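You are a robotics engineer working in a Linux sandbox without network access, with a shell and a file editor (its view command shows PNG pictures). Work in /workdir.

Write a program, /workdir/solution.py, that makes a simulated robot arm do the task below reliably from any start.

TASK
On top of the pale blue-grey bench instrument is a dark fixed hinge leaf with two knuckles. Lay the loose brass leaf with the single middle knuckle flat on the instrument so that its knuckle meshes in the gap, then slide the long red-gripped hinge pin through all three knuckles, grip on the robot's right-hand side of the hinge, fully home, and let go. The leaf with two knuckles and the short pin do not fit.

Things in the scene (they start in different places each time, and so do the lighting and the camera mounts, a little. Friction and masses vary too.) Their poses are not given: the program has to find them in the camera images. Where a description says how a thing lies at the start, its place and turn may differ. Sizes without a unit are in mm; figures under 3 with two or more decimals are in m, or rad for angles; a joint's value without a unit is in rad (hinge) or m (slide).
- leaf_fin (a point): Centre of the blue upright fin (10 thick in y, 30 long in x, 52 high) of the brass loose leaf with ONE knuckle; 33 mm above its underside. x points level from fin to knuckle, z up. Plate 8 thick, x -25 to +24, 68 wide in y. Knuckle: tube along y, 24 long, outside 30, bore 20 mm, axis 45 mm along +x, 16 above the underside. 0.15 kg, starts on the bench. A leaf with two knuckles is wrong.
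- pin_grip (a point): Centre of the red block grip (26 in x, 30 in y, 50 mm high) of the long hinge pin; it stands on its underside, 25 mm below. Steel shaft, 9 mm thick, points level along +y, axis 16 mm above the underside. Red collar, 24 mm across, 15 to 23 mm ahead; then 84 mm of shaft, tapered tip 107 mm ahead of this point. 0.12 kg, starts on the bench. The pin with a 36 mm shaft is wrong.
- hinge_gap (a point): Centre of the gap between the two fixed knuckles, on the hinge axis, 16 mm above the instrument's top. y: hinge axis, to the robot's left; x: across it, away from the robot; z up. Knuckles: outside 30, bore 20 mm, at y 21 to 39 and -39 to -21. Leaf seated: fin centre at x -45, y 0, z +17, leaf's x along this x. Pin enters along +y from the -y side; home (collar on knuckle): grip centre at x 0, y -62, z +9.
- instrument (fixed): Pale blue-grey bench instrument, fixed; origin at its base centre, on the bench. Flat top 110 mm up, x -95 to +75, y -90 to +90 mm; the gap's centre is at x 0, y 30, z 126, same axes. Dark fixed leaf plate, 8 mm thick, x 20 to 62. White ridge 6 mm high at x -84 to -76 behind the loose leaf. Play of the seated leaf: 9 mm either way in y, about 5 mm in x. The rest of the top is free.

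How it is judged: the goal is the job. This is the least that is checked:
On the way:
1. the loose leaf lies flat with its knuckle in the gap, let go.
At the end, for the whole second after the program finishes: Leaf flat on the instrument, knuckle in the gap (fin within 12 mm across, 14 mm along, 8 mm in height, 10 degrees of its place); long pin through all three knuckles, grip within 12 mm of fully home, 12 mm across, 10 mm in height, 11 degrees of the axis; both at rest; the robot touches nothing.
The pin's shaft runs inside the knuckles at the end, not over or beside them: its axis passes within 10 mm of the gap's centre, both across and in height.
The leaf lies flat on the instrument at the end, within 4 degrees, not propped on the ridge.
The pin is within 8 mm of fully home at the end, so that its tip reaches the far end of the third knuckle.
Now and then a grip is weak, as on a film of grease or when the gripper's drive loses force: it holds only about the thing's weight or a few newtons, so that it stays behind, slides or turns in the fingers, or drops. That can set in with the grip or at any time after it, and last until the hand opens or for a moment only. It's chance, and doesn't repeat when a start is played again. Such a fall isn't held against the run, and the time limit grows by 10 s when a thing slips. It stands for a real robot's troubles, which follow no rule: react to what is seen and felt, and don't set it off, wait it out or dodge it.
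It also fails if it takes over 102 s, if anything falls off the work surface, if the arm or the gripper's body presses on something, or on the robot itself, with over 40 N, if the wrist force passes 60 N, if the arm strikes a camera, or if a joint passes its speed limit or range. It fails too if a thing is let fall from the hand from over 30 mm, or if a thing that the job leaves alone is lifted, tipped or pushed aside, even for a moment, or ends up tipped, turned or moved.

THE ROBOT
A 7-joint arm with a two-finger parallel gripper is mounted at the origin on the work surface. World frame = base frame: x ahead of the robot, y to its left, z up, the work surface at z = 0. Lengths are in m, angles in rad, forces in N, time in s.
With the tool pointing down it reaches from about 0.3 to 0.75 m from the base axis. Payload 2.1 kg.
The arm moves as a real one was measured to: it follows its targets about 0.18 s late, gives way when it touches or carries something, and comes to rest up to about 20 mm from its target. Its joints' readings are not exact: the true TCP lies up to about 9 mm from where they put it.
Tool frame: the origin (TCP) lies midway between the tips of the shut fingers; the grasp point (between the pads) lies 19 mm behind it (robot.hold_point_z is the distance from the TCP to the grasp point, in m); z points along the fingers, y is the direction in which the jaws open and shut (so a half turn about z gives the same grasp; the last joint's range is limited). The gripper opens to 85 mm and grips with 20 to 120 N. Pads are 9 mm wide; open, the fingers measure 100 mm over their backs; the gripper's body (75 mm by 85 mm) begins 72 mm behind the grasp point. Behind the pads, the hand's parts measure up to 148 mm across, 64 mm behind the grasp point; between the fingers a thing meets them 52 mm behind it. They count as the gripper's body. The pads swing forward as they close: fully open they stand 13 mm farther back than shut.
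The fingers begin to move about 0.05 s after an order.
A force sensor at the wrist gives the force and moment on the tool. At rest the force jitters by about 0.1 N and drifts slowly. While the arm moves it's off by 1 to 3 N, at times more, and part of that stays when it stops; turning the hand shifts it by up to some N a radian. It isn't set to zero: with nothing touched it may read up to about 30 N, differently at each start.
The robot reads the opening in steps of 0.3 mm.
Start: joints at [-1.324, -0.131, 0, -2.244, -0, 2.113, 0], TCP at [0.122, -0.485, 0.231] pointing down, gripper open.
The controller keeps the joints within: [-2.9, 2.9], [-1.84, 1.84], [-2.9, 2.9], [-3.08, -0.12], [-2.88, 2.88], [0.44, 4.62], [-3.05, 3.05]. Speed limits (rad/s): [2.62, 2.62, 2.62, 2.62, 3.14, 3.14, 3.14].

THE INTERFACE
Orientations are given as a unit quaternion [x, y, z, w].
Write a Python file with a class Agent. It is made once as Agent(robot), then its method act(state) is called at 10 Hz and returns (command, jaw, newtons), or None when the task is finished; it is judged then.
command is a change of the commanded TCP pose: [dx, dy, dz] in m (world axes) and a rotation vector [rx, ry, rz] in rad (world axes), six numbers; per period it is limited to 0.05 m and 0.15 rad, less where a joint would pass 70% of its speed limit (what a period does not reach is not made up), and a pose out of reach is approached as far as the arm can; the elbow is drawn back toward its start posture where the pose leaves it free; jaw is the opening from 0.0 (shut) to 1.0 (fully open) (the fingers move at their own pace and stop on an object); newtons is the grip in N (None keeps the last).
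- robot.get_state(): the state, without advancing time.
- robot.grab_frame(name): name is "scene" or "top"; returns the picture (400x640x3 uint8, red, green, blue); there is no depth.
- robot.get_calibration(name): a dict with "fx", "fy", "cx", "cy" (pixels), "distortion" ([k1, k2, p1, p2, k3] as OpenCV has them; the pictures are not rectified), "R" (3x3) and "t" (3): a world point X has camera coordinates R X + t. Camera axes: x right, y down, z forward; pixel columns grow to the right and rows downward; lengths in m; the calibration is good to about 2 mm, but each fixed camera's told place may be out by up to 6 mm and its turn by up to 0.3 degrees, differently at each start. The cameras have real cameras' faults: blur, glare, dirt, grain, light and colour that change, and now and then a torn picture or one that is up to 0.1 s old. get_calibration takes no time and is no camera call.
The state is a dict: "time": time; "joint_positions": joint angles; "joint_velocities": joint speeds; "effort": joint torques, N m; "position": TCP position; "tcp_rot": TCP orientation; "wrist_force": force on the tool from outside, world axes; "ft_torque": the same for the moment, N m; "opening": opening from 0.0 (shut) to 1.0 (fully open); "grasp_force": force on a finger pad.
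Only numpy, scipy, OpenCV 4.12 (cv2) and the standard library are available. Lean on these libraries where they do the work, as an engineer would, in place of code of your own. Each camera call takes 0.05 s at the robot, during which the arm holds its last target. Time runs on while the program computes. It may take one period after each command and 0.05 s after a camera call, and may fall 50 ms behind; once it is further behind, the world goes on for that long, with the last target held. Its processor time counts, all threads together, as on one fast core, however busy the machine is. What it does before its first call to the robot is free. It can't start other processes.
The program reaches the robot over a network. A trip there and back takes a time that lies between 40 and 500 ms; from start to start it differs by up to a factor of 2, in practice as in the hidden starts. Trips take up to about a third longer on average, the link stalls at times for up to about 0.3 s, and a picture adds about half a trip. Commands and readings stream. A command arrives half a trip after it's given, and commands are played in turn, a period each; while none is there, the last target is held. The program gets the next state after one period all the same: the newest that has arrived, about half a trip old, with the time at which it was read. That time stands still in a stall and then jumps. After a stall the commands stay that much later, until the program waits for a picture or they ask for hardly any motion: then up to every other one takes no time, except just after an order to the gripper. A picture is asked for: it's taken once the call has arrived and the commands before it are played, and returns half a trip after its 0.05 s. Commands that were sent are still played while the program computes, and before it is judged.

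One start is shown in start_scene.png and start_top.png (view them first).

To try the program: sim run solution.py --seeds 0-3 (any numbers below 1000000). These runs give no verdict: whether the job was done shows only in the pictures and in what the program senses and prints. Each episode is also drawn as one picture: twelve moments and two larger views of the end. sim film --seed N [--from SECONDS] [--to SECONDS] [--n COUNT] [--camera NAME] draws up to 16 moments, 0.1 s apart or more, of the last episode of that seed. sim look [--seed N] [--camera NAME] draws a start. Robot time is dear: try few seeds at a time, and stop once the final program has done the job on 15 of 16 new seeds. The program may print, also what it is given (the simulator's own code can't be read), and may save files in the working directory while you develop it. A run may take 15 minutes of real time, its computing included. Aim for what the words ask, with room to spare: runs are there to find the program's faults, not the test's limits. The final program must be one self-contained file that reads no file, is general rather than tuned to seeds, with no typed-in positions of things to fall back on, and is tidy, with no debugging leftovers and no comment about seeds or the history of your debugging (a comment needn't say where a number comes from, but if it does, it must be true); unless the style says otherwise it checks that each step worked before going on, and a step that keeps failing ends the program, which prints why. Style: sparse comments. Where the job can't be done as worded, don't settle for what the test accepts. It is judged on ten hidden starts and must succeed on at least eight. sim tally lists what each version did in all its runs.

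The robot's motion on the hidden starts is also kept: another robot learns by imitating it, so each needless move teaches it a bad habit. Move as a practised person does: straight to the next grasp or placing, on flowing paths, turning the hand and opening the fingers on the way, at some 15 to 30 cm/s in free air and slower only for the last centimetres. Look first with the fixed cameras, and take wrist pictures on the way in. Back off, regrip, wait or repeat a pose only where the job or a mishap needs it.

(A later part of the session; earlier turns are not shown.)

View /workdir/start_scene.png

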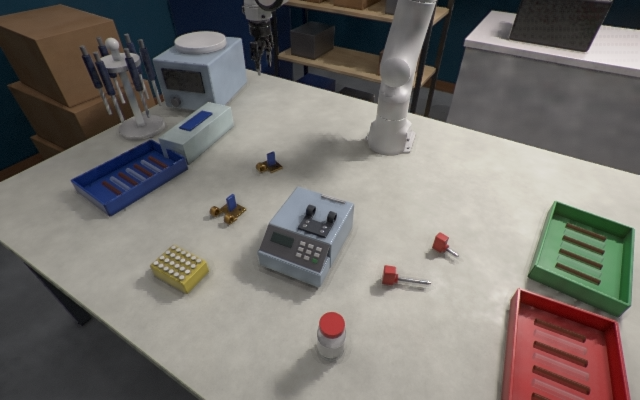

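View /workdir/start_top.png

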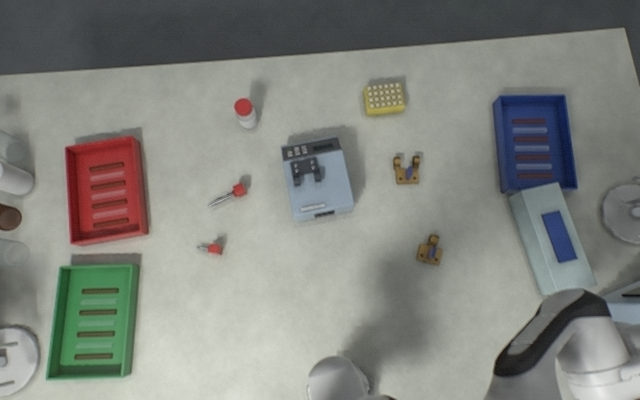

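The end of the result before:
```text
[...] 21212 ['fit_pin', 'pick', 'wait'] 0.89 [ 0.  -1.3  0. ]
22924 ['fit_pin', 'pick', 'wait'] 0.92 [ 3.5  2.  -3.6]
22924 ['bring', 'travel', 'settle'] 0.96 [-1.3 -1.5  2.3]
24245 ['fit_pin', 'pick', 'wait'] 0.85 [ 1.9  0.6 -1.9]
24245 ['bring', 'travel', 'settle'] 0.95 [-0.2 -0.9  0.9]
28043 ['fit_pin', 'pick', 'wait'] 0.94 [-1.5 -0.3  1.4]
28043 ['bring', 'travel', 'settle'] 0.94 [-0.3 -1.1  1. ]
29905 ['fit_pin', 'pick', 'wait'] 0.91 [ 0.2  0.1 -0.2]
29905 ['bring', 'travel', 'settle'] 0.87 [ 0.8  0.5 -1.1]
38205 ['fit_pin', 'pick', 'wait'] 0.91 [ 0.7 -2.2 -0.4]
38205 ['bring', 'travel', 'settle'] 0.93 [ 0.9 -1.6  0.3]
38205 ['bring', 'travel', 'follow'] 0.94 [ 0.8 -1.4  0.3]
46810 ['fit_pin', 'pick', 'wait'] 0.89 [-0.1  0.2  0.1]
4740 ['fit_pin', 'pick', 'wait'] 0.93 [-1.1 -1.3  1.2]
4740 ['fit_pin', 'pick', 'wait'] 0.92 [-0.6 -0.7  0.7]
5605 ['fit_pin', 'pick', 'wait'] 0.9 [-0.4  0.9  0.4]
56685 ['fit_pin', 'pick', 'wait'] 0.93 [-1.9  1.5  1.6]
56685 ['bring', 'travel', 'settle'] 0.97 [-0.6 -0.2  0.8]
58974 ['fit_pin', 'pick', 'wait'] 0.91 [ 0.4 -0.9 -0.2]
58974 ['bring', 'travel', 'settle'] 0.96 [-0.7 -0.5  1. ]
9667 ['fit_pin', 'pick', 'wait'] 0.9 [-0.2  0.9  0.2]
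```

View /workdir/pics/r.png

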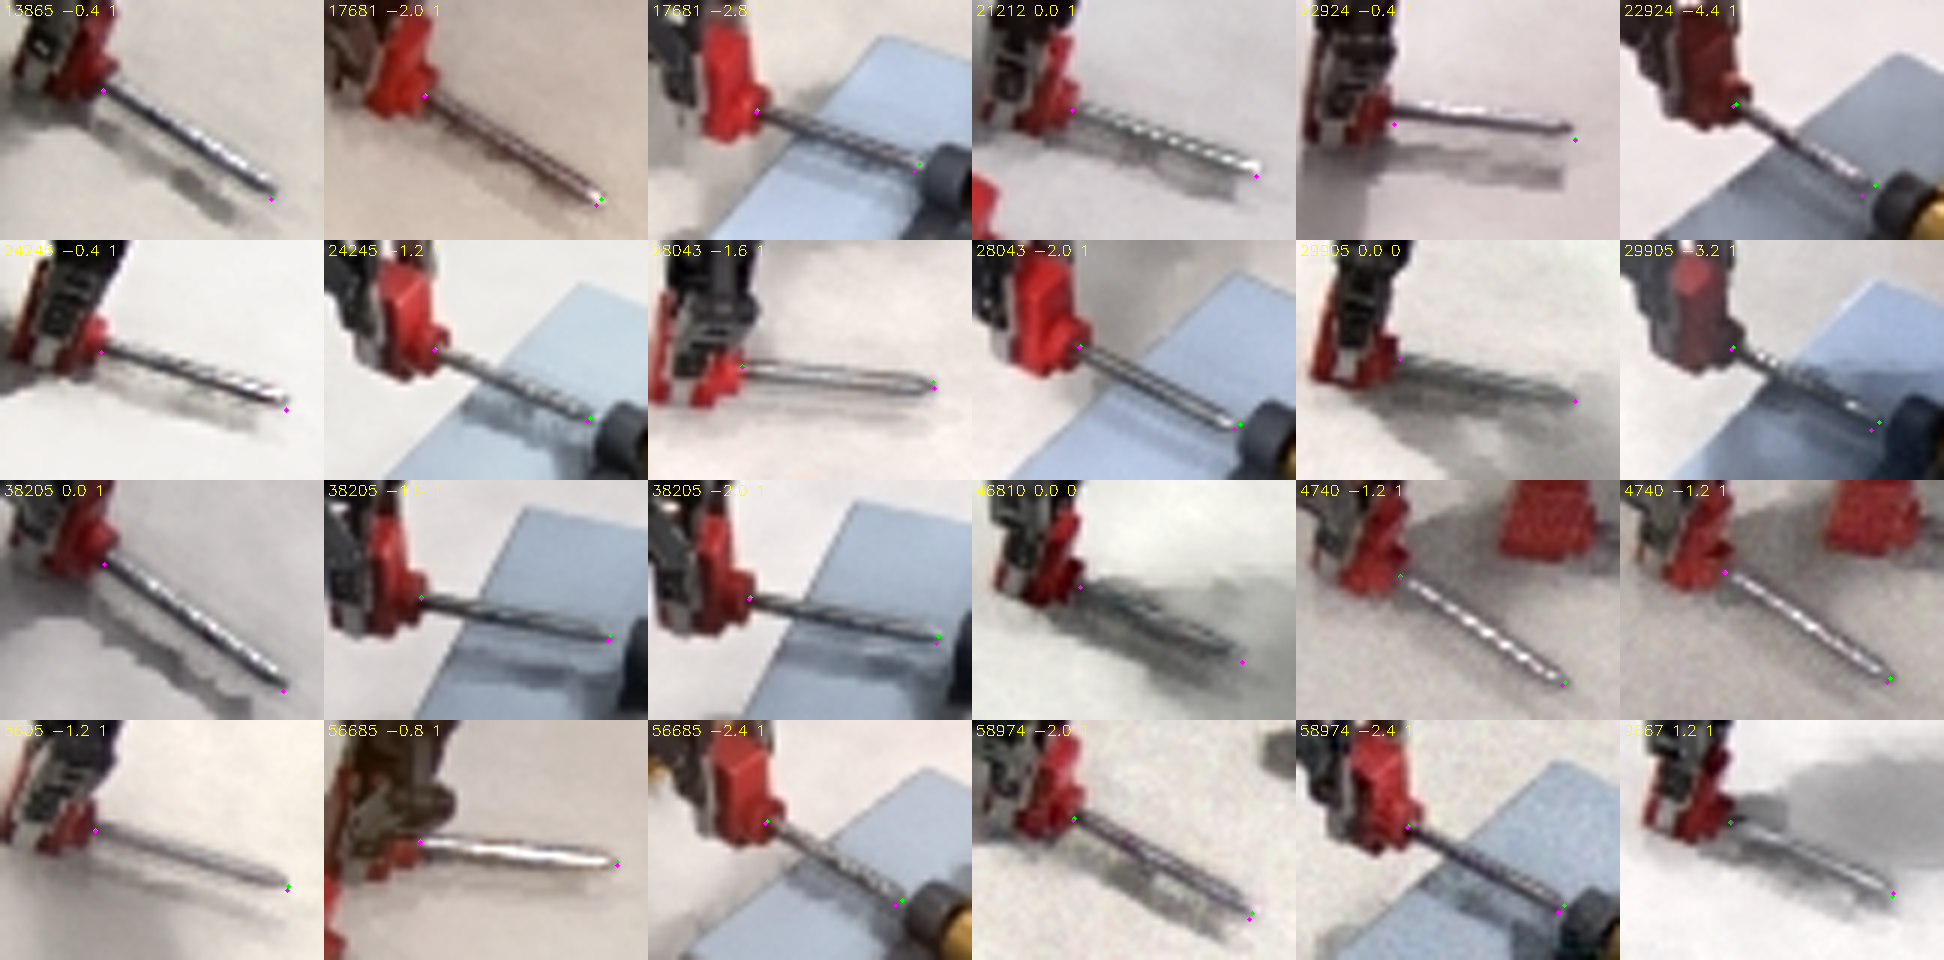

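```bash
cd /workdir/dev && export OMP_NUM_THREADS=1 && cat > loc2.py <<'E'
from replay import *
d,a=start(sys.argv[1]);L=d['log'];ps=[i for i,p in enumerate(d['pics']) if p[3] and 'recover' in L[p[3]-1]['w']]
a.leaf.pose=a.hinge@pose(SEAT);part=a.pin;P=[]
oc=Patch.hue
def hue(s):
    h=oc(s);print('   m %.2f hue %.2f'%(s.match(),h));P.append(s);return h
Patch.hue=hue
a.robot.i=ps[0];V={'scene':a.look('scene',part)}
for rep in range(3):
    print(a.locate(part,V,.78),[(round(float(m),2),(a.at_hinge(U)[:3,3]*1e3).round(),U[2,:3].round(1)) for m,U in a.found])
    if a.robot.i>=len(d['pics']):break
    V={n:a.look(n,part) for n in a.cameras}
sheet(P[:40],n=5)
E
python3 loc2.py 29905
```

```text
   m 0.30 hue 0.27
   m 0.18 hue 0.22
   m 0.27 hue 0.24
   m 0.16 hue 0.22
   m 0.29 hue 0.22
   m 0.90 hue 0.71
   m 0.82 hue 0.82
   m 0.80 hue 0.85
   m 0.82 hue 0.80
   m 0.89 hue 0.77
   m 0.92 hue 0.65
   m 0.92 hue -0.06
   m 0.96 hue 0.66
   m 0.94 hue 0.59
   m 0.91 hue 0.03
False [(0.02, array([-336., -328., -101.]), array([0., 0., 1.])), (0.69, array([ 31., -92.,  -3.]), array([-1.,  0.,  0.])), (0.49, array([-27.,   4.,  -3.]), array([-1.,  0.,  0.]))]
   m -5.64 hue 0.10
   m 0.13 hue 0.12
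   m -6.88 hue 0.10
   m 0.21 hue 0.19
   m -7.12 hue 0.09
   m 0.27 hue 0.20
   m -4.95 hue 0.09
   m 0.22 hue 0.18
   m -5.73 hue 0.10
   m 0.21 hue 0.21
   m 0.79 hue 0.09
   m 0.64 hue 0.32
   m 0.67 hue 0.07
   m 0.27 hue 0.12
   m 0.80 hue 0.09
   m 0.71 hue 0.27
   m 0.66 hue 0.08
   m 0.17 hue 0.14
   m 0.21 hue 0.09
   m 0.30 hue 0.12
   m 0.91 hue 0.73
   m 0.94 hue 0.95
   m 0.68 hue 0.69
   m 0.79 hue 0.76
   m 0.55 hue 0.37
   m 0.81 hue 0.73
   m 0.84 hue 0.76
   m 0.62 hue 0.71
   m 0.88 hue 0.73
   m 0.94 hue 0.93
False [(-0.02, array([-311.,  201., -111.]), array([0., 1., 0.])), (0.04, array([-194.,  219., -101.]), array([0., 0., 1.])), (0.76, array([ 43., -82.,   9.]), array([0., 0., 1.]))]
   m -26.54 hue 0.22
   m 0.14 hue -0.15
   m -22.60 hue 0.19
   m 0.24 hue -0.13
   m -40.71 hue 0.26
   m 0.15 hue -0.21
   m -36.56 hue 0.17
   m 0.17 hue 0.14
   m -33.22 hue 0.18
   m 0.24 hue -0.18
   m 0.91 hue 0.72
   m 0.94 hue 0.95
   m 0.70 hue 0.65
   m 0.80 hue 0.78
   m 0.53 hue 0.29
   m 0.84 hue 0.79
   m 0.84 hue 0.75
   m 0.63 hue 0.71
   m 0.88 hue 0.72
   m 0.94 hue 0.93
False [(-0.47, array([-229., -347., -113.]), array([1., 0., 0.])), (0.75, array([ 43., -82.,   9.]), array([0., 0., 1.]))]
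```

```bash
cd /workdir/dev && export OMP_NUM_THREADS=1 && cat > loc3.py <<'E'
from replay import *
of=solution.fit_fallen_pin
def ff(views,point):
    m,T=of(views,point);o=[]
    for v in views:
        p=Patch(v,[(PIN_GRIP,T)]);p.compare([T]);n=len(PIN_GRIP.colours);A=(p.seen@p.share[:,1:1+n]);c=A@p.palette[1:1+n]/A.sum()
        w=v.camera.window(apply(T,PIN_GRIP.points),2);s=v.camera.silhouette(PIN_GRIP,T,w)
        o.append('m%.2f h%.2f ang %.0f sat %.2f tint %.3f'%(p.match(),p.hue(),np.degrees(np.arctan2(c[2],c[1])),norm(c[1:])/(c[0]+.2),v.tint('red')[w][s].mean()))
    print('  ',(T[:3,3]*1e3).round(),o);return m,T
solution.fit_fallen_pin=ff
for k in sys.argv[1:]:
  d,a=start(k);L=d['log'];ps=[i for i,p in enumerate(d['pics']) if p[3] and 'recover' in L[p[3]-1]['w']];print(k)
  a.leaf.pose=a.hinge@pose(SEAT);part=a.pin
  a.robot.i=ps[0];a.locate(part,{'scene':a.look('scene',part)},.78)
  tops=[i for i in ps if d['pics'][i][0]=='top']
  if tops: a.robot.i=tops[0]-1;a.locate(part,{n:a.look(n,part) for n in a.cameras},.78)
import solution as S
from common import load
class R2:
    def __init__(s,d):s.d=d
    def get_calibration(s,n):return s.d['cal'][n]
    def grab_frame(s,n):return s.d['im'][n][0]
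    def get_state(s):return s.d['st']
for d in load():
    a=Agent(R2(d));a.survey();V=[a.look(n,a.pin) for n in a.cameras];ff(V,a.pin.pose[:3,3]*[1,1,0])
E
python3 loc3.py 29905 13865 5605 21212 4740 46810 9667
```

```text
29905
   [ 244. -232.   25.] ['m0.30 h0.26 ang 47 sat 0.07 tint 0.007']
   [626. -22. 123.] ['m0.82 h0.84 ang 19 sat 0.20 tint 0.137']
   [576.  78. 123.] ['m0.96 h0.66 ang 64 sat 0.27 tint 0.009']
   [307. 295.  15.] ['m-4.76 h0.09 ang 19 sat 0.02 tint 0.003', 'm0.20 h0.19 ang 37 sat 0.04 tint 0.017']
   [425. 304.  25.] ['m0.77 h0.09 ang 16 sat 0.02 tint 0.001', 'm0.61 h0.32 ang 50 sat 0.11 tint 0.016']
   [640. -13. 135.] ['m0.91 h0.74 ang 18 sat 0.21 tint 0.143', 'm0.94 h0.95 ang 28 sat 0.68 tint 0.479']
13865
   [506. 224.  15.] ['m0.92 h0.96 ang 30 sat 0.69 tint 0.511']
   [244.  22.  13.] ['m0.58 h0.19 ang 38 sat 0.06 tint 0.017']
   [204.  46.  25.] ['m0.07 h0.20 ang 36 sat 0.06 tint 0.018']
5605
   [357. 409.  13.] ['m0.95 h0.95 ang 28 sat 0.64 tint 0.468']
   [ 607. -337.   13.] ['m0.89 h0.60 ang 61 sat 0.22 tint 0.011']
   [587.  82. 135.] ['m0.86 h0.47 ang 79 sat 0.32 tint 0.006']
21212
   [505. 208.  13.] ['m0.96 h0.96 ang 30 sat 0.90 tint 0.666']
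   [247.   8.  15.] ['m0.58 h0.42 ang 44 sat 0.17 tint 0.055']
   [260.  20.  25.] ['m0.34 h0.36 ang 46 sat 0.13 tint 0.048']
4740
   [540. 325.  13.] ['m0.95 h0.94 ang 30 sat 1.00 tint 0.740']
   [ 342. -285.   13.] ['m0.27 h0.39 ang 56 sat 0.18 tint 0.024']
   [ 453. -249.   13.] ['m0.48 h0.26 ang 43 sat 0.08 tint 0.020']
46810
   [ 493. -336.   13.] ['m0.93 h0.80 ang 56 sat 0.35 tint 0.030']
   [211. -86.  13.] ['m0.10 h0.14 ang 42 sat 0.03 tint 0.002']
   [587. 109. 135.] ['m0.83 h0.74 ang 59 sat 0.27 tint 0.028']
9667
   [ 428. -217.   13.] ['m0.46 h0.18 ang 42 sat 0.05 tint 0.012']
   [606.  95. 135.] ['m0.80 h0.70 ang 66 sat 0.42 tint 0.009']
   [521. 370.  25.] ['m0.95 h0.96 ang 38 sat 0.64 tint 0.293', 'm0.87 h0.92 ang 31 sat 0.49 tint 0.342']
   [583. 325.  25.] ['m0.93 h0.96 ang 29 sat 0.61 tint 0.451', 'm0.93 h0.93 ang 40 sat 0.64 tint 0.350']
   [417. 314.  25.] ['m0.95 h0.94 ang 32 sat 0.70 tint 0.468', 'm0.93 h0.91 ang 32 sat 0.34 tint 0.232']
   [582. 268.  25.] ['m0.95 h0.98 ang 39 sat 0.90 tint 0.521', 'm0.92 h0.93 ang 45 sat 0.58 tint 0.247']
   [537. 269.  25.] ['m0.94 h0.97 ang 30 sat 0.83 tint 0.600', 'm0.94 h0.92 ang 32 sat 0.51 tint 0.339']
   [485. 261.  25.] ['m0.94 h1.00 ang 31 sat 0.43 tint 0.323', 'm0.95 h0.96 ang 31 sat 0.68 tint 0.476']
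   [534. 328.  25.] ['m0.91 h0.98 ang 31 sat 0.43 tint 0.255', 'm0.92 h0.97 ang 30 sat 0.74 tint 0.513']
   [493. 262.  25.] ['m0.97 h0.98 ang 29 sat 0.95 tint 0.727', 'm0.95 h0.93 ang 34 sat 0.68 tint 0.445']
   [530. 268.  25.] ['m0.94 h0.97 ang 29 sat 0.64 tint 0.471', 'm0.94 h0.95 ang 31 sat 0.66 tint 0.464']
   [545. 283.  25.] ['m0.91 h0.85 ang 26 sat 0.22 tint 0.161', 'm0.92 h0.94 ang 34 sat 0.51 tint 0.339']
   [406. 400.  25.] ['m0.92 h0.94 ang 31 sat 0.59 tint 0.402', 'm0.90 h0.95 ang 30 sat 0.71 tint 0.508']
   [399. 422.  25.] ['m0.97 h0.94 ang 29 sat 0.62 tint 0.450', 'm0.96 h0.93 ang 33 sat 0.39 tint 0.272']
```

```bash
cd /workdir/dev && export OMP_NUM_THREADS=1 && cat > /tmp/p.py <<'E'
from ed import *
sub("    def tint(self, colour):","    @cached_property",'''    def tint(self, colour):
        """How strongly a colour shows at each pixel, where it didn't in the backdrop."""
        before = 0 if self.backdrop is None else cv2.dilate(strength(colour, self.backdrop), None)
        return np.maximum(strength(colour, self.image) - 1.5 * before, 0)

''')
rep('''class Shape:
''','''def strength(colour, image):
    light, a, b = np.moveaxis(image, -1, 0)
    if colour == 'red':
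        amount = a - 0.6 * abs(b - 0.55 * a)
    elif colour == 'brass':
        amount = b - 0.7 * abs(a - 0.35 * b) - 0.5 * abs(a)
    else:
        amount = -b - 0.12
    return np.maximum(amount / (light + 0.2), 0)


class Shape:
''')
rep("""        self.colours = nominal(colour for colour, _ in shades)
""","""        self.names = np.array([colour for colour, _ in shades])
        self.colours = nominal(self.names)
""")
sub("    def hue(self):","    def slope(",'''    def hue(self):
        """How strongly the first item's main colour shows where it is drawn."""
        names = self.shapes[0].names
        area = self.seen @ self.share[:, 1:1 + len(names)] * (names == names[0])
        return strength(names[0], area @ self.palette[1:1 + len(names)] / (area.sum() + 1e-6))

    def score(self):
        return self.match() * min(self.hue() / 0.08, 1)

''')
rep("""    full_hue = 0.92 if shape is PIN_GRIP else 0.75
    return np.mean([patch.match() * np.clip(patch.hue() / full_hue, 0, 1) ** 2 for patch in patches]), T
""","""    return np.mean([patch.score() for patch in patches]), T
""")
rep("return patch.match() * min(patch.hue() / 0.7, 1), T, hand, covariance","return patch.score(), T, hand, covariance")
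rep("""        match, seen, hand, covariance = self.fit_with_hand(view, PIN, true_up_shaft(view, T, hand[:3, 2], visible)[0], slides)
""","""        seen, clear = true_up_shaft(view, T, hand[:3, 2], visible)
        match, seen, hand, covariance = self.fit_with_hand(view, PIN, seen, slides)
""")
rep("""        seen, clear = true_up_shaft(view, seen, sight / norm(sight), visible)
        self.clarity = clear
""","""        if clear:
            seen, clear = true_up_shaft(view, seen, sight / norm(sight), visible)
        self.clarity = clear
""")
rep("1e-4, 0.014, 0.1]) ** 2","1e-4, 0.014, 0.035]) ** 2")
rep("turn_limit=0.065","turn_limit=0.09")
rep("""            if match > GOOD_MATCH:
                break
        else:
            if resting:
                return
            raise Mishap('it does not lie in the fingers as it should')
""","""            off = between(self.carried(), T)
            if match > GOOD_MATCH and (resting or norm(axes @ off[3:]) < self.held.turn_limit):
                break
        else:
            if resting:
                return
            raise Mishap('it has turned or slid in the fingers')
""")
rep("""        off = between(self.carried(), T)
        residual""","""        residual""")
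rep("""        if not resting and norm(axes @ off[3:]) > self.held.turn_limit:
            raise Mishap('it turned in the fingers')
""","")
rep("""            match, seen, _, _ = self.fit_with_hand(self.look('scene', part), shape, T, freedoms)
            if match > GOOD_MATCH:
                part.pose = seen
""","""            view = self.look('scene', part)
            match, seen, _, _ = self.fit_with_hand(view, shape, T, freedoms)
            if match > GOOD_MATCH:
                part.pose = seen if part is self.leaf or self.threaded(seen) else true_up_shaft(view, seen, Z)[0]
""")
save()
E
PYTHONPATH=. python3 /tmp/p.py && python3 rp.py 29905 24245 38205 56685 17681 22924 58974 28043 13865 5605 46810 21212 4740 9667 5961 18618 33687 2>&1 | cut -c1-210
```

```text
== 29905
5.7 fit m0.91 hue0.16 dpart [-0.8  2.2 -0.8  0.4] dhand [ 0.7  1.  -1.3] at [ -97.3 -233.3  -93.8    0.     0.    23.1] 0.06s
    res [ 2.4 -0.5  0.4  0.8 -1.6] sd [1.1 1.1 1.9 1.2 1.3] surprise 0.7 cl 0.0 -> [ -99.7 -235.7  -96.6    0.1    0.    23.4] h [-7.7 -0.1 -8.4] [-0.  -0.   0.2]
8.8 fit m0.94 hue0.23 dpart [ 0.6 -0.7 -0.2  2.8] dhand [ 1.6 -1.6 -0.7] at [-41.9  -0.4  54.3  -0.1  -2.9   0.1] 0.12s
    res [-0.8 -0.5  2.8 -0.  -2.  -1.4] sd [0.8 0.8 1.4 1.4 1.1 1.2] surprise 2.1 cl 0.0 -> [-41.8  -0.7  54.3  -0.1  -0.8  -0.1] h [ -5.2  -0.3 -11.4] [-0.   0.7  0.2]
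touch [-43.3   0.6  16.7  -0.1  -0.5   0.1]
11.1 fit m0.93 hue0.20 dpart [-0.7  0.3  0.   0.3] dhand [ 0.  -0.2  0. ] at [-43.8   0.9  17.    0.    0.   -0.1] 0.04s
15.2 fit m0.89 hue0.25 dpart [ 0.7  0.2 -0.8  0. ] dhand [-3.1 -0.8  3.3] at [-213.4  178.  -101.8    0.    -0.    12.4] 0.09s
    res [ 0.2 -1.1 -0.6  4.5] sd [1.1 1.4 1.2 1.8] surprise 2.1 cl 0.0 -> [-215.6  177.5 -103.7   -0.     0.    12.5] h [-1.1  0.  -7.4] [0. 0. 0.]
18.9 fit m0.81 hue0.12 dpart [-0.3 -0.3  0.5  0. ] dhand [ 1.3  0.5 -1.6] at [  -0.9 -156.    11.3   -1.5    0.    -5.5] 0.06s
    res [-0.2  0.6  2.2  0.2 -2.1] sd [1.5 1.4 0.7 1.2 1.3] surprise 1.8 cl 1.0 -> [  -0.7 -155.8   10.8   -1.8    0.1   -4.9] h [ -1.3   0.1 -10. ] [ 0.  -0.3  2.2]
== 24245
4.9 fit m0.95 hue0.34 dpart [-0.5  1.9 -1.1  0.6] dhand [-0.6  1.7 -0.8] at [-149.  -310.3  -94.1   -0.    -0.     8.3] 0.08s
    res [ 2.  -1.   0.6  1.9 -0.6] sd [0.9 0.9 1.9 1.1 1.2] surprise 0.5 cl 0.0 -> [-149.2 -310.6  -94.4    0.     0.     8.6] h [-3.4 -0.  -9.9] [-0.  -0.   0.3]
7.8 fit m0.92 hue0.36 dpart [ 0.4  0.8 -0.8  2.6] dhand [ 0.3  0.  -0.3] at [-42.8  -0.   53.8  -0.1   2.4   0.7] 0.08s
    res [ 0.8 -1.  -2.6 -0.3 -0.  -0.4] sd [0.8 0.9 1.8 1.7 1.1 1.1] surprise 1.7 cl 0.0 -> [-42.9   0.   54.5  -0.    0.3   0.9] h [-3.6 -0.1 -9.8] [ 0.  -0.5 -0.2]
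touch [-44.3   0.2  16.7  -0.1   0.1  -0.1]
9.9 fit m0.94 hue0.30 dpart [-0.5 -0.4  0.   0.7] dhand [ 0.2 -0.4 -0. ] at [-44.7  -0.1  17.    0.    0.    0.6] 0.04s
13.8 fit m0.86 hue0.13 dpart [ 1.   0.2 -1.   0. ] dhand [-2.7 -1.3  2.7] at [-240.1  330.1 -102.    -0.     0.     4.4] 0.04s
    res [ 0.2 -1.4  0.2 -1.3  3.8] sd [1.  1.1 0.7 1.1 1.4] surprise 2.0 cl 1.0 -> [-243.4  329.9 -105.1   -0.1    0.1    5.1] h [-0.4  0.  -8.2] [ 0.  -0.   0.2]
17.9 fit m0.93 hue0.61 dpart [-1.2 -0.6  1.5  0. ] dhand [ 0.5  0.5 -0.8] at [  -1.8 -156.7   11.8   -1.4    0.2   -0.3] 0.04s
    res [-0.3  2.   0.3  0.3 -1. ] sd [0.8 0.9 0.7 1.1 1.2] surprise 1.7 cl 1.0 -> [  -1.7 -156.8   10.7   -1.4    0.1   -0.1] h [ -1.3   0.1 -12.1] [ 0.  -0.   0.3]
22.9 fit m0.92 hue0.54 dpart [1.1 1.5 0.  0. ] dhand [ 1.  -0.1 -0.9] at [  1.1 -61.6   9.    0.    0.    0.1] 0.05s
23.1 fit m0.93 hue0.54 dpart [0.  0.1 0.  0. ] dhand [ 1.  -0.1 -0.9] at [  1.1 -61.5   9.    0.    0.    0.1] 0.05s
== 38205
5.2 fit m0.97 hue0.28 dpart [-0.8  4.2 -2.8  2.6] dhand [-1.1  4.5 -2.7] at [ -33.6 -307.   -95.8    0.1   -0.   -17.6] 0.08s
    res [ 4.5 -2.4  2.6  4.9 -2.2] sd [0.8 0.8 1.5 1.1 1.1] surprise 1.6 cl 0.0 -> [ -33.4 -307.1  -95.5    0.2    0.1  -16.7] h [  2.7   0.  -15.2] [-0.  -0.   1.7]
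8.3 fit m0.95 hue0.25 dpart [ 1.4 -1.3 -0.9  2.1] dhand [ 1.3 -1.8 -0.5] at [-46.5  -3.   52.2   0.1   1.8  -2.7] 0.10s
    res [-1.6 -1.5 -1.6  1.4 -2.1 -1.1] sd [0.8 0.8 1.5 1.3 1.  1.1] surprise 2.0 cl 0.0 -> [-46.8  -2.9  52.7   0.1   0.6  -1.9] h [  3.4  -0.2 -16.2] [-0.  -0.3  2.1]
touch [-43.8   0.2  15.3   0.2   0.3  -2. ]
10.5 fit m0.94 hue0.21 dpart [ 0.6 -0.   0.   1.7] dhand [ 0.2 -0.2 -0.1] at [-42.1   0.3  17.    0.    0.   -3.7] 0.07s
13.9 fit m0.91 hue0.47 dpart [ 0.5 -1.2 -0.3  0. ] dhand [-0.6 -0.8  0.5] at [  39.1  210.1 -101.3    0.2    0.7  -29.2] 0.07s
    res [-1.3 -0.5  0.  -0.8  0.8] sd [0.9 1.  0.7 1.1 1.2] surprise 0.7 cl 1.0 -> [  37.6  210.3 -103.1    0.2    0.7  -29.1] h [ -0.    0.  -15.8] [ 0.  0. -0.]
17.1 fit m0.94 hue0.48 dpart [-0.8 -0.8  1.3  0. ] dhand [ 0.  0. -0.] at [  -1.2 -156.1   11.8   -0.5    1.1    0.3] 0.07s
    res [-0.6  1.6  1.3 -0.  -0.1] sd [0.8 0.8 0.7 1.1 1.2] surprise 1.9 cl 1.0 -> [  -1.  -156.    11.    -0.8    1.1    1. ] h [ -0.2  -0.  -17.9] [ 0.  -0.3  0.5]
17.9 fit m0.93 hue0.46 dpart [-0.4 -0.2  0.5  0. ] dhand [ 0.3 -0.4  0. ] at [  -0.8 -156.9    8.8   -1.8    0.8    0.6] 0.04s
    res [-0.1  0.6  1.  -0.5 -0.1] sd [0.9 0.8 0.7 1.1 1.2] surprise 1.3 cl 1.0 -> [  -0.6 -156.9    8.5   -2.     0.8    1.1] h [ -0.   -0.  -18.2] [ 0.  -0.4  0.8]
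22.5 fit m0.95 hue0.53 dpart [2.2 1.5 0.  0. ] dhand [ 0.   0.3 -0.2] at [  2.  -61.9   9.    0.    0.    0.4] 0.06s
22.7 fit m0.95 hue0.52 dpart [0.1 0.2 0.  0. ] dhand [ 0.1  0.4 -0.3] at [  2.2 -61.7   9.    0.    0.    0.4] 0.03s
== 56685
5.2 fit m0.96 hue0.37 dpart [ 0.8  0.9 -1.3  1.1] dhand [ 0.2  1.9 -1.6] at [  57.8 -242.   -94.3   -0.1    0.   -12.6] 0.05s
    res [ 0.6 -1.7  1.1  1.8 -1.7] sd [1.  0.9 2.  1.2 1.4] surprise 0.7 cl 0.0 -> [  58.2 -241.5  -93.7   -0.1    0.1  -12.1] h [  3.9   0.  -16.1] [-0.  -0.   0.6]
8.1 fit m0.95 hue0.43 dpart [ 0.8 -1.1 -0.2  1.1] dhand [ 0.9 -1.  -0.4] at [-45.5  -4.   53.3  -0.2  -1.1   0.5] 0.07s
    res [-1.3 -0.5  1.1  0.1 -1.2 -0.7] sd [0.9 0.8 1.6 1.7 1.1 1.2] surprise 1.3 cl 0.0 -> [-45.7  -3.9  53.3  -0.2  -0.2   0.4] h [  4.   -0.  -16.6] [-0.   0.3  0.7]
touch [-43.   -0.2  15.8  -0.   -0.4   0.5]
10.4 fit m0.94 hue0.32 dpart [ 0.8 -0.3  0.   0. ] dhand [ 0.  -0.3  0.1] at [-41.6   0.2  17.    0.    0.    0.4] 0.04s
14.6 fit m0.90 hue0.23 dpart [ 0.3 -0.2 -0.2  0. ] dhand [-0.8 -0.7  0.7] at [-118.9  291.1 -101.3   -0.2    0.8   30.5] 0.05s
    res [-0.2 -0.4  0.3 -0.7  1.1] sd [1.1 1.  0.7 1.1 1.3] surprise 0.7 cl 1.0 -> [-120.   290.9 -102.5   -0.3    0.9   30.6] h [  2.8   0.  -15.8] [ 0.  -0.   0.3]
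18.5 fit m0.95 hue0.62 dpart [-0.4 -0.5  0.8  0. ] dhand [ 0.8  0.1 -0.8] at [   1.2 -154.6   12.2   -1.2    0.8   -2.5] 0.07s
    res [-0.4  1.   1.6 -0.1 -1.1] sd [0.9 1.  0.7 1.1 1.3] surprise 2.0 cl 1.0 -> [   1.3 -154.5   11.6   -1.3    0.8   -1.4] h [  2.2   0.  -17.4] [ 0.  -0.1  1.2]
23.3 fit m0.93 hue0.51 dpart [1.6 1.2 0.  0. ] dhand [ 0.8 -0.3 -0.6] at [  3.  -62.1   9.    0.    0.   -0.5] 0.07s
23.7 fit m0.93 hue0.51 dpart [0.6 0.5 0.  0. ] dhand [ 0.8 -0.3 -0.6] at [  3.5 -61.5   9.    0.    0.   -0.5] 0.06s
== 17681
5.2 fit m0.97 hue0.30 dpart [ 0.5 -1.8  1.1  2.5] dhand [ 2.6 -2.2 -0.2] at [  -4.2 -300.6  -91.9    0.1   -0.   -16.3] 0.07s
    res [-2.   0.9 -2.5 -3.1 -1.3] sd [0.8 0.8 1.7 1.2 1.4] surprise 1.3 cl 0.0 -> [  -3.9 -300.1  -91.6    0.    -0.1  -17.4] h [  0.9   0.  -16.4] [ 0.   0.  -1.4]
8.3 fit m0.96 hue0.34 dpart [-0.6  0.   0.6  2. ] dhand [-0.6  0.7  0.3] at [-47.5  -2.5  54.3   0.   -2.    0.2] 0.07s
    res [0.2 0.8 2.  0.1 0.8 0.5] sd [0.8 0.8 1.5 1.4 1.1 1.1] surprise 1.5 cl 0.0 -> [-47.5  -2.5  53.9   0.1  -0.5  -0. ] h [  0.8   0.1 -16.1] [ 0.   0.5 -1.1]
touch [-43.   -0.1  16.    0.2  -0.7  -0.1]
10.7 fit m0.96 hue0.25 dpart [-0.7  0.1  0.   0. ] dhand [-0.3  0.4  0.1] at [-43.1   0.3  17.    0.    0.   -0.1] 0.04s
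14.4 fit m0.93 hue0.63 dpart [-0.9 -1.5  0.9  0. ] dhand [ 0.7 -2.7 -0.2] at [  15.4  211.6 -100.1    0.1    0.5  -14.6] 0.10s
    res [-1.4  1.4  1.3 -2.7 -0.5] sd [0.9 1.1 0.7 1.3 1.8] surprise 1.8 cl 1.0 -> [ 16.4 211.7 -99.1  -0.1   0.6 -14.2] h [  2.2  -0.  -20.1] [ 0.  -0.1  1.2]
17.8 fit m0.96 hue0.79 dpart [-0.3 -0.3  0.5  0. ] dhand [ 0.1  0.  -0.1] at [  -0.7 -154.1   11.    -1.2    0.8   -0.7] 0.04s
    res [-0.2  0.6  0.9 -0.  -0.1] sd [0.8 0.8 0.7 1.2 1.4] surprise 1.1 cl 1.0 -> [  -0.7 -154.1   10.7   -1.4    0.8    0.1] h [  2.   -0.2 -19. ] [ 0.  -0.3  1.6]
22.7 fit m0.95 hue0.71 dpart [0.2 2.4 0.  0. ] dhand [ 0.   0.4 -0.3] at [  0.3 -62.    9.    0.    0.   -0. ] 0.09s
23.0 fit m0.95 hue0.71 dpart [-0.   0.3  0.   0. ] dhand [ 0.   0.3 -0.2] at [  0.2 -61.7   9.    0.    0.   -0. ] 0.03s
== 22924
5.5 fit m0.95 hue0.35 dpart [-0.6  1.2 -0.8  2.2] dhand [-2.6  1.6  0.5] at [  29.1 -435.1  -93.8    0.1   -0.    -2.6] 0.05s
    res [ 1.4 -0.6 -2.2  2.7  1.5] sd [1.  0.9 2.3 1.2 1.5] surprise 1.1 cl 0.0 -> [  28.7 -435.4  -94.3    0.1    0.1   -3.8] h [  2.9  -0.  -13.3] [ 0.   0.  -0.9]
6.8 fit m0.96 hue0.34 dpart [ 0.1  0.2 -0.3  1.9] dhand [-0.3  0.3 -0.1] at [  30.2 -434.   -93.3    0.2   -0.    -2.9] 0.05s
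    res [ 0.1 -0.4 -1.9  0.4 -0. ] sd [1.  1.  2.6 1.3 1.5] surprise 0.6 cl 0.0 -> [  29.9 -434.1  -93.6    0.2   -0.    -4. ] h [  3.3  -0.  -13.4] [ 0.   0.  -0.7]
10.3 fit m0.96 hue0.42 dpart [ 0.2 -1.   0.4  1.9] dhand [ 0.9 -0.5 -0.6] at [-45.7  -4.   54.   -0.1  -1.7  -1.1] 0.07s
    res [-1.   0.3  1.8 -0.8 -0.7 -0.9] sd [0.8 0.8 1.6 1.6 1.1 1.1] surprise 1.3 cl 0.0 -> [-45.7  -3.9  53.7  -0.1  -0.3  -1.8] h [  3.4   0.  -14.5] [ 0.   0.4 -0.9]
touch [-42.9  -0.2  15.6  -0.2  -0.6  -0.5]
12.7 fit m0.92 hue0.38 dpart [-0.5 -0.6  0.   0.8] dhand [ 0.  -0.6  0.3] at [-42.6  -0.3  17.    0.    0.   -1.2] 0.04s
17.1 fit m0.91 hue0.30 dpart [ 2.   0.7 -1.9  0. ] dhand [-1.  -2.6  1.3] at [-164.6  158.  -102.9   -0.2    0.7   29.6] 0.07s
    res [ 0.5 -2.8  1.1 -2.5  1.8] sd [1.1 0.9 0.7 1.1 1.3] surprise 2.0 cl 1.0 -> [-167.9  156.6 -106.6   -0.4    0.8   30.5] h [ 3.8  0.  -9.6] [ 0.  -0.2  1.1]
20.6 fit m0.96 hue0.37 dpart [-1.6 -1.7  2.7  0. ] dhand [ 0.5  0.7 -0.9] at [  -0.8 -156.8   13.3   -1.4    0.9   -3.1] 0.10s
    res [-1.2  3.4  2.7  0.5 -1.1] sd [1.  1.  0.7 1.1 1.2] surprise 3.8 cl 1.0 -> [  -0.5 -156.5   11.4   -1.4    0.8   -2. ] h [  1.9   0.3 -14.8] [ 0.  -0.1  2.8]
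25.8 fit m0.92 hue0.37 dpart [0.3 1.  0.  0. ] dhand [ 1.3  0.1 -1.3] at [  0.4 -60.9   9.    0.    0.   -0.2] 0.07s
26.3 fit m0.93 hue0.34 dpart [-0.1  0.2  0.   0. ] dhand [ 1.4  0.2 -1.4] at [  0.2 -60.8   9.    0.    0.   -0.2] 0.08s
== 58974
4.3 fit m0.94 hue0.37 dpart [ 0.7 -0.7 -0.2  2.1] dhand [ 0.8 -1.9  0.8] at [-242.4 -449.8  -93.2    0.2   -0.   -19.3] 0.04s
    res [-0.9 -0.4  2.1 -2.2  0.5] sd [1.1 1.  2.4 1.2 1.5] surprise 0.8 cl 0.0 -> [-242.9 -450.6  -93.6    0.2   -0.1  -18.1] h [  2.7  -0.  -10.6] [-0.  -0.   0.8]
8.2 fit m0.93 hue0.38 dpart [ 0.5  0.7 -0.8  0.9] dhand [ 1.   0.4 -1.2] at [-42.5  -2.4  52.7  -0.1  -0.8   1.1] 0.09s
    res [ 0.6 -1.   0.7 -0.7  0.2 -1.6] sd [0.9 0.9 1.8 1.6 1.1 1.2] surprise 1.1 cl 0.0 -> [-42.   -2.3  53.4  -0.1  -0.3   0.7] h [  2.6  -0.1 -11.1] [-0.   0.1  0.5]
touch [-43.3  -0.4  17.2  -0.1  -0.4  -0.5]
10.6 fit m0.95 hue0.30 dpart [-0.4 -0.3  0.   0.1] dhand [ 0.7  0.2 -0.7] at [-43.8  -0.8  17.    0.    0.   -0.4] 0.07s
14.3 fit m0.90 hue0.57 dpart [-0.5 -0.8  0.5  0. ] dhand [-0.7 -1.5  0.8] at [ -91.5  165.2 -100.5   -0.     0.4   -2.1] 0.05s
    res [-0.8  0.7  1.6 -1.5  1.2] sd [0.9 1.  0.7 1.1 1.4] surprise 1.4 cl 1.0 -> [ -91.8  165.1 -100.8   -0.2    0.5   -1.6] h [  1.9  -0.  -14.6] [ 0.  -0.2  1.5]
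17.8 fit m0.95 hue0.68 dpart [-1.1  0.8  0.4  0. ] dhand [ 0.7  0.7 -1.1] at [   0.2 -153.6   11.6   -1.5    0.7    0.1] 0.05s
    res [ 1.2  0.8  0.7  0.5 -1.4] sd [0.9 0.8 0.7 1.1 1.2] surprise 1.7 cl 1.0 -> [   0.6 -153.8   11.3   -1.5    0.8    0.1] h [  2.3  -0.1 -15.6] [ 0.  -0.3  1.9]
22.4 fit m0.93 hue0.58 dpart [0.8 1.8 0.  0. ] dhand [ 0.8  0.1 -0.8] at [  0.4 -62.2   9.    0.    0.    0. ] 0.07s
22.7 fit m0.93 hue0.57 dpart [0.  0.6 0.  0. ] dhand [ 0.7  0.  -0.7] at [  0.3 -61.6   9.    0.    0.    0. ] 0.08s
== 28043
4.9 fit m0.95 hue0.31 dpart [-0.9  0.5  0.4  1.8] dhand [-2.   1.8 -0. ] at [ -27.8 -422.2  -92.6    0.4    0.1   22.4] 0.06s
    res [0.8 0.7 1.8 2.6 0.8] sd [1.  1.  1.9 1.2 1.3] surprise 1.0 cl 0.0 -> [ -26.1 -420.1  -90.6    0.4    0.1   23.2] h [  4.1   0.  -17. ] [-0. -0.  1.]
== 13865
5.2 fit m0.96 hue0.37 dpart [-0.4  1.9 -1.5  1.4] dhand [-0.4  1.8 -1.3] at [ -59.  -410.8  -94.5    0.4    0.1   25.7] 0.07s
    res [ 2.1 -1.3  1.4  1.9 -1.2] sd [1.  1.  2.  1.1 1.2] surprise 0.7 cl 0.0 -> [ -58.9 -411.1  -94.7    0.5    0.1   26.4] h [  0.5  -0.  -13.6] [-0.  -0.   0.7]
8.7 fit m0.95 hue0.40 dpart [-0.6  0.2  0.4  1.3] dhand [ 0.4 -0.5 -0.1] at [-43.5  -3.5  54.5  -0.    1.3   1. ] 0.06s
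    res [ 0.3  0.7 -1.1  0.8 -0.6 -0.2] sd [0.8 0.8 1.8 1.5 1.1 1.1] surprise 0.9 cl 0.0 -> [-43.7  -3.8  54.1   0.    0.4   1.5] h [  0.2  -0.1 -14.3] [-0.  -0.2  1. ]
touch [-42.5  -0.7  16.1  -0.1   0.2  -0.1]
11.1 fit m0.95 hue0.31 dpart [-0.5 -0.5  0.   0.5] dhand [ 0.9 -0.8 -0.4] at [-42.4  -0.8  17.    0.    0.   -0.5] 0.06s
15.3 fit m0.89 hue0.38 dpart [ 0.  -0.5 -0.   0. ] dhand [ 0.1 -0.3 -0.1] at [-265.3  306.3 -101.     0.     0.4   -9.5] 0.03s
    res [-0.5 -0.   1.2 -0.3 -0.1] sd [0.9 0.8 0.7 1.1 1.3] surprise 0.7 cl 1.0 -> [-265.4  306.3 -101.1   -0.2    0.4   -9. ] h [  1.7   0.  -16. ] [ 0.  -0.2  1.1]
16.6 fit m0.89 hue0.39 dpart [ 0.1 -0.3 -0.1  0. ] dhand [ 0.3 -0.1 -0.3] at [-264.6  306.5 -101.1    0.     0.4   -9.5] 0.03s
    res [-0.3 -0.2  1.2 -0.1 -0.4] sd [0.9 0.9 0.7 1.1 1.3] surprise 0.7 cl 1.0 -> [-264.7  306.5 -101.2   -0.2    0.4   -9. ] h [  1.9   0.  -16.4] [ 0.  -0.2  1.2]
== 5605
4.8 fit m0.92 hue0.37 dpart [-0.1 -0.8  1.   4. ] dhand [-1.6 -0.4  2. ] at [ -99.9 -452.2  -92.     0.2   -0.    -0.4] 0.07s
    res [-0.8  1.  -4.   0.2  2.6] sd [1.2 1.1 2.8 1.2 1.4] surprise 1.3 cl 0.0 -> [-100.3 -452.1  -92.3    0.2   -0.    -3.1] h [  3.5  -0.  -11.8] [ 0.   0.  -1.4]
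8.8 fit m0.92 hue0.41 dpart [-1.2  0.   1.2  2. ] dhand [ 0.1  0.7 -0.5] at [-43.7  -2.5  55.   -0.    0.3  -3.3] 0.07s
    res [ 0.3  1.6 -0.4  1.9  0.7 -0.5] sd [0.9 0.8 1.7 1.8 1.1 1.1] surprise 1.5 cl 0.0 -> [-43.9  -2.8  54.   -0.   -0.   -2.2] h [  3.    0.1 -12.8] [ 0.  -0.  -0.4]
touch [-42.8   0.4  16.9   0.    0.   -0.5]
11.2 fit m0.89 hue0.40 dpart [-0.2 -0.7  0.   1.4] dhand [-0.6  0.4  0.4] at [-42.9  -0.2  17.    0.    0.    1. ] 0.06s
15.5 fit m0.91 hue0.26 dpart [-1.2  0.1  1.2  0. ] dhand [-2.4 -0.7  2.3] at [-248.2  304.9  -99.9   -0.1    0.6   18.8] 0.06s
    res [ 0.1  1.6  1.  -0.7  3.3] sd [1.  1.1 0.7 1.1 1.3] surprise 1.9 cl 1.0 -> [-249.   304.7 -100.8   -0.3    0.6   18.6] h [  2.7   0.  -14.8] [ 0.  -0.2  1.1]
== 46810
5.0 fit m0.89 hue0.28 dpart [-0.2  1.4 -1.   0.3] dhand [ 0.2  0.9 -0.9] at [ -17.8 -352.4  -94.    -0.1    0.   -10.3] 0.06s
    res [ 1.5 -0.9 -0.3  0.8 -1. ] sd [1.2 1.1 2.3 1.4 1.8] surprise 0.3 cl 0.0 -> [ -18.1 -352.8  -94.4   -0.1    0.   -10.4] h [  2.4  -0.  -13.5] [ 0.   0.  -0.1]
8.2 fit m0.95 hue0.17 dpart [ 0.5  0.5 -0.8  3.1] dhand [ 0.3  0.6 -0.6] at [-44.6  -2.5  52.5   0.1  -1.8  -1.6] 0.07s
    res [ 0.4 -1.   1.7  2.5  0.6 -0.7] sd [0.8 0.8 1.6 1.5 1.1 1.1] surprise 1.9 cl 0.0 -> [-44.3  -2.4  53.1   0.1  -0.6  -0.8] h [  2.7  -0.  -14. ] [-0.   0.6  1.5]
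touch [-43.4   0.6  16.3   0.1  -0.6   0.5]
10.4 fit m0.94 hue0.13 dpart [ 0.5 -0.2  0.   1.8] dhand [ 0.3  0.3 -0.4] at [-42.5   0.8  17.    0.    0.   -1.3] 0.08s
14.4 fit m0.84 hue0.30 dpart [ 0.6 -0.4 -0.6  0. ] dhand [-1.7 -0.6  1.8] at [-237.5  122.6 -101.6   -0.     0.5    4.6] 0.04s
    res [-0.4 -0.8 -0.5  2.5] sd [1.3 1.3 1.3 1.9] surprise 1.1 cl 0.0 -> [-238.8  122.2 -102.7   -0.     0.5    4.6] h [  1.3   0.  -12.3] [0. 0. 0.]
== 21212
4.9 fit m0.96 hue0.35 dpart [ 0.6 -0.6  0.1  1. ] dhand [-1.3 -0.3  1.3] at [  -7.  -465.   -92.9    0.    -0.   -19.7] 0.05s
    res [-0.9 -0.1  1.   0.3  1.8] sd [0.9 0.9 2.  1.2 1.7] surprise 0.6 cl 0.0 -> [  -7.3 -465.5  -93.2    0.    -0.   -19.2] h [  3.9  -0.  -13.9] [-0.  -0.   0.5]
6.1 fit m0.96 hue0.36 dpart [ 1.3 -0.6 -0.5  0.1] dhand [-0.2  0.2 -0. ] at [  -6.5 -465.3  -93.5    0.1   -0.   -18.6] 0.06s
    res [-1.1 -1.  -0.1  0.2  0. ] sd [0.9 0.9 1.9 1.2 1.7] surprise 0.2 cl 0.0 -> [  -6.5 -465.3  -93.5    0.1   -0.   -18.6] h [  4.    0.  -13.8] [ 0.  0. -0.]
9.7 fit m0.94 hue0.37 dpart [ 0.3  0.3 -0.4  1.3] dhand [ 0.7  1.3 -1.3] at [-45.7  -2.5  53.1   0.1   0.2   1.6] 0.09s
    res [ 0.3 -0.5 -0.3 -1.3  1.2 -1.6] sd [0.9 0.9 1.7 1.7 1.1 1.1] surprise 1.3 cl 0.0 -> [-45.5  -2.1  53.4   0.1   0.    0.9] h [  4.    0.  -14.7] [ 0.  -0.1 -0.7]
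touch [-43.8  -0.9  15.5  -0.2  -0.3  -0.2]
12.1 fit m0.95 hue0.31 dpart [ 0.2 -0.5  0.   0.8] dhand [ 0.6 -0.1 -0.5] at [-42.7  -1.   17.    0.    0.    0.7] 0.04s
16.0 fit m0.86 hue0.45 dpart [ 0.6 -0.9 -0.6  0. ] dhand [-1.6 -1.5  1.5] at [-182.2  233.3 -101.6   -0.     0.5    4.8] 0.06s
    res [-0.9 -0.9 -0.4 -1.5  2.2] sd [1.  1.2 0.7 1.1 1.6] surprise 1.4 cl 1.0 -> [-184.   233.  -103.4    0.     0.5    5.2] h [  2.4   0.  -12.9] [ 0.   0.1 -0.4]
== 4740
4.9 fit m0.96 hue0.41 dpart [-1.7  3.5 -1.   3.1] dhand [-2.1  3.2 -0.4] at [-254.1 -245.5  -94.     0.4    0.     1. ] 0.07s
    res [ 4.  -0.4  3.1  3.9  0.4] sd [1.  1.  1.7 1.2 1.3] surprise 1.5 cl 0.0 -> [-254.4 -246.1  -94.5    0.4    0.1    2.2] h [  1.8  -0.  -11.3] [-0.  -0.   1.8]
8.2 fit m0.93 hue0.47 dpart [ 0.6  2.9 -2.2  3.4] dhand [-0.5  0.1  0.4] at [-40.9  -0.2  51.7   0.1   3.3   2.1] 0.11s
    res [ 2.7 -2.5 -3.2 -1.   0.2  0.6] sd [0.7 0.8 1.5 1.3 1.1 1.2] surprise 3.5 cl 0.0 -> [-40.1  -0.5  53.7   0.3   0.8   2.1] h [ 2.7 -0.4 -9.9] [ 0.  -0.8  0.8]
11.8 fit m0.93 hue0.46 dpart [ 0.6  0.5 -0.9  2.7] dhand [ 0.4 -1.1  0.1] at [-45.7  -0.4  54.5   0.2   3.1   0.3] 0.13s
    res [ 0.4 -1.2 -2.6 -0.4 -1.2 -0. ] sd [0.8 0.8 1.4 1.3 1.1 1.2] surprise 2.3 cl 0.0 -> [-45.9  -0.7  55.    0.3   1.1   0.2] h [ 2.5 -0.5 -9.1] [ 0.  -1.4  0.5]
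15.1 fit m0.91 hue0.45 dpart [ 0.4  0.6 -0.8  2.9] dhand [ 0.2 -1.1  0.4] at [-44.9  -0.   53.4   0.3   3.9  -0.3] 0.07s
    res [ 0.5 -0.9 -2.9  0.2 -1.1  0.3] sd [0.8 0.8 1.6 1.4 1.1 1.2] surprise 2.2 cl 0.0 -> [-45.2  -0.4  53.8   0.3   1.5  -0. ] h [ 2.2 -0.6 -8.5] [ 0.  -1.8  0.4]
touch [-43.7  -0.7  21.8   0.3   0.6  -0.1]
17.1 fit m0.93 hue0.43 dpart [-2.  -0.8  0.   0.8] dhand [-0.3 -0.7  0.6] at [-49.3  -2.3  17.    0.    0.    0.6] 0.06s
20.6 fit m0.91 hue0.72 dpart [-0.8 -0.   0.7  0. ] dhand [-0.8 -0.4  0.7] at [ -64.9  235.8 -100.3    0.1    0.7  -23.6] 0.05s
    res [ 0.   1.1  0.9 -0.4  1.1] sd [1.  1.1 0.7 1.2 1.5] surprise 0.8 cl 1.0 -> [ -64.7  235.8 -100.1    0.     0.8  -23.4] h [  2.6  -0.  -17.8] [ 0.  -0.1  0.9]
21.8 fit m0.90 hue0.65 dpart [-0.2 -0.   0.1  0. ] dhand [-0.3  0.   0.2] at [ -65.1  236.1 -100.9    0.1    0.8  -23.2] 0.04s
    res [-0.   0.2  0.6  0.   0.4] sd [1.2 1.2 0.7 1.3 1.6] surprise 0.4 cl 1.0 -> [ -65.   236.1 -100.8    0.1    0.8  -23.1] h [  3.1  -0.  -17.6] [ 0.  -0.1  0.6]
== 9667
4.3 fit m0.95 hue0.24 dpart [-1.3  2.8 -1.3  1.8] dhand [-1.9  3.3 -1.2] at [-165.7 -492.1  -94.3    0.3    0.     4. ] 0.08s
    res [ 3.2 -0.9  1.8  4.  -0.5] sd [1.1 0.9 2.1 1.1 1.3] surprise 1.1 cl 0.0 -> [-165.3 -492.   -94.     0.4    0.1    5. ] h [  3.5   0.  -12.2] [-0.  -0.   0.9]
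8.3 fit m0.94 hue0.36 dpart [ 1.2 -0.3 -1.1  5.4] dhand [ 0.7 -1.4 -0.1] at [-40.7  -3.2  52.8  -0.3  -0.8  -4.7] 0.13s
    res [-0.5 -1.6  0.9  5.4 -1.5 -0.4] sd [0.7 0.7 1.5 1.5 1.1 1.1] surprise 3.2 cl 0.0 -> [-40.3  -3.3  53.6  -0.3  -0.5  -2.4] h [  3.7  -0.2 -11.8] [-0.   0.6  3.7]
touch [-42.6   0.4  16.5  -0.2  -0.5  -0.2]
10.7 fit m0.93 hue0.30 dpart [-0.9 -0.6  0.   4.1] dhand [-0.2 -0.5  0.4] at [-43.1  -0.2  17.    0.    0.   -4.2] 0.08s
14.7 fit m0.85 hue0.35 dpart [ 0.3  0.2 -0.3  0. ] dhand [-2.3 -0.3  2.6] at [-314.8  126.3 -101.3   -0.     0.6    6.5] 0.04s
    res [ 0.1 -0.4 -1.1 -0.2  3.5] sd [1.2 1.5 0.7 1.2 1.9] surprise 1.7 cl 1.0 -> [-315.8  126.  -102.2    0.2    0.7    6. ] h [  1.5   0.  -11.5] [ 0.   0.2 -1.1]
== 5961
4.8 fit m0.97 hue0.33 dpart [ 0.2 -0.2 -0.   0.3] dhand [ 0.8 -2.2  0.9] at [-127.3 -234.8  -93.     0.1   -0.    -5. ] 0.04s
    res [-0.3 -0.1  0.3 -2.5  0.5] sd [0.9 0.9 1.8 1.1 1.2] surprise 0.7 cl 0.0 -> [-129.  -236.3  -94.9    0.    -0.1   -4.9] h [  1.   -0.  -10.3] [-0.  -0.   0.1]
== 18618
5.5 fit m0.91 hue0.34 dpart [ 2.7 -2.  -1.   3.2] dhand [ 2.5 -2.4 -0.5] at [-187.5 -327.6  -94.     0.2   -0.    -8.8] 0.06s
    res [-2.9 -2.  -3.2 -3.2 -1.4] sd [1.1 1.  2.1 1.2 1.3] surprise 1.4 cl 0.0 -> [-188.1 -327.5  -94.3    0.1   -0.1  -10.4] h [  0.6  -0.  -11.9] [ 0.   0.  -1.5]
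== 33687
5.0 fit m0.97 hue0.32 dpart [-0.7  1.9 -1.2  0.6] dhand [ 0.5  1.8 -2.3] at [-301.2 -385.5  -94.2    0.4    0.1   13.7] 0.06s
    res [ 2.1 -1.   0.6  1.6 -2.5] sd [1.1 1.1 1.9 1.1 1.2] surprise 0.7 cl 0.0 -> [-302.  -386.2  -94.9    0.5    0.1   14. ] h [ -1.7  -0.  -12.8] [-0.  -0.   0.3]
```

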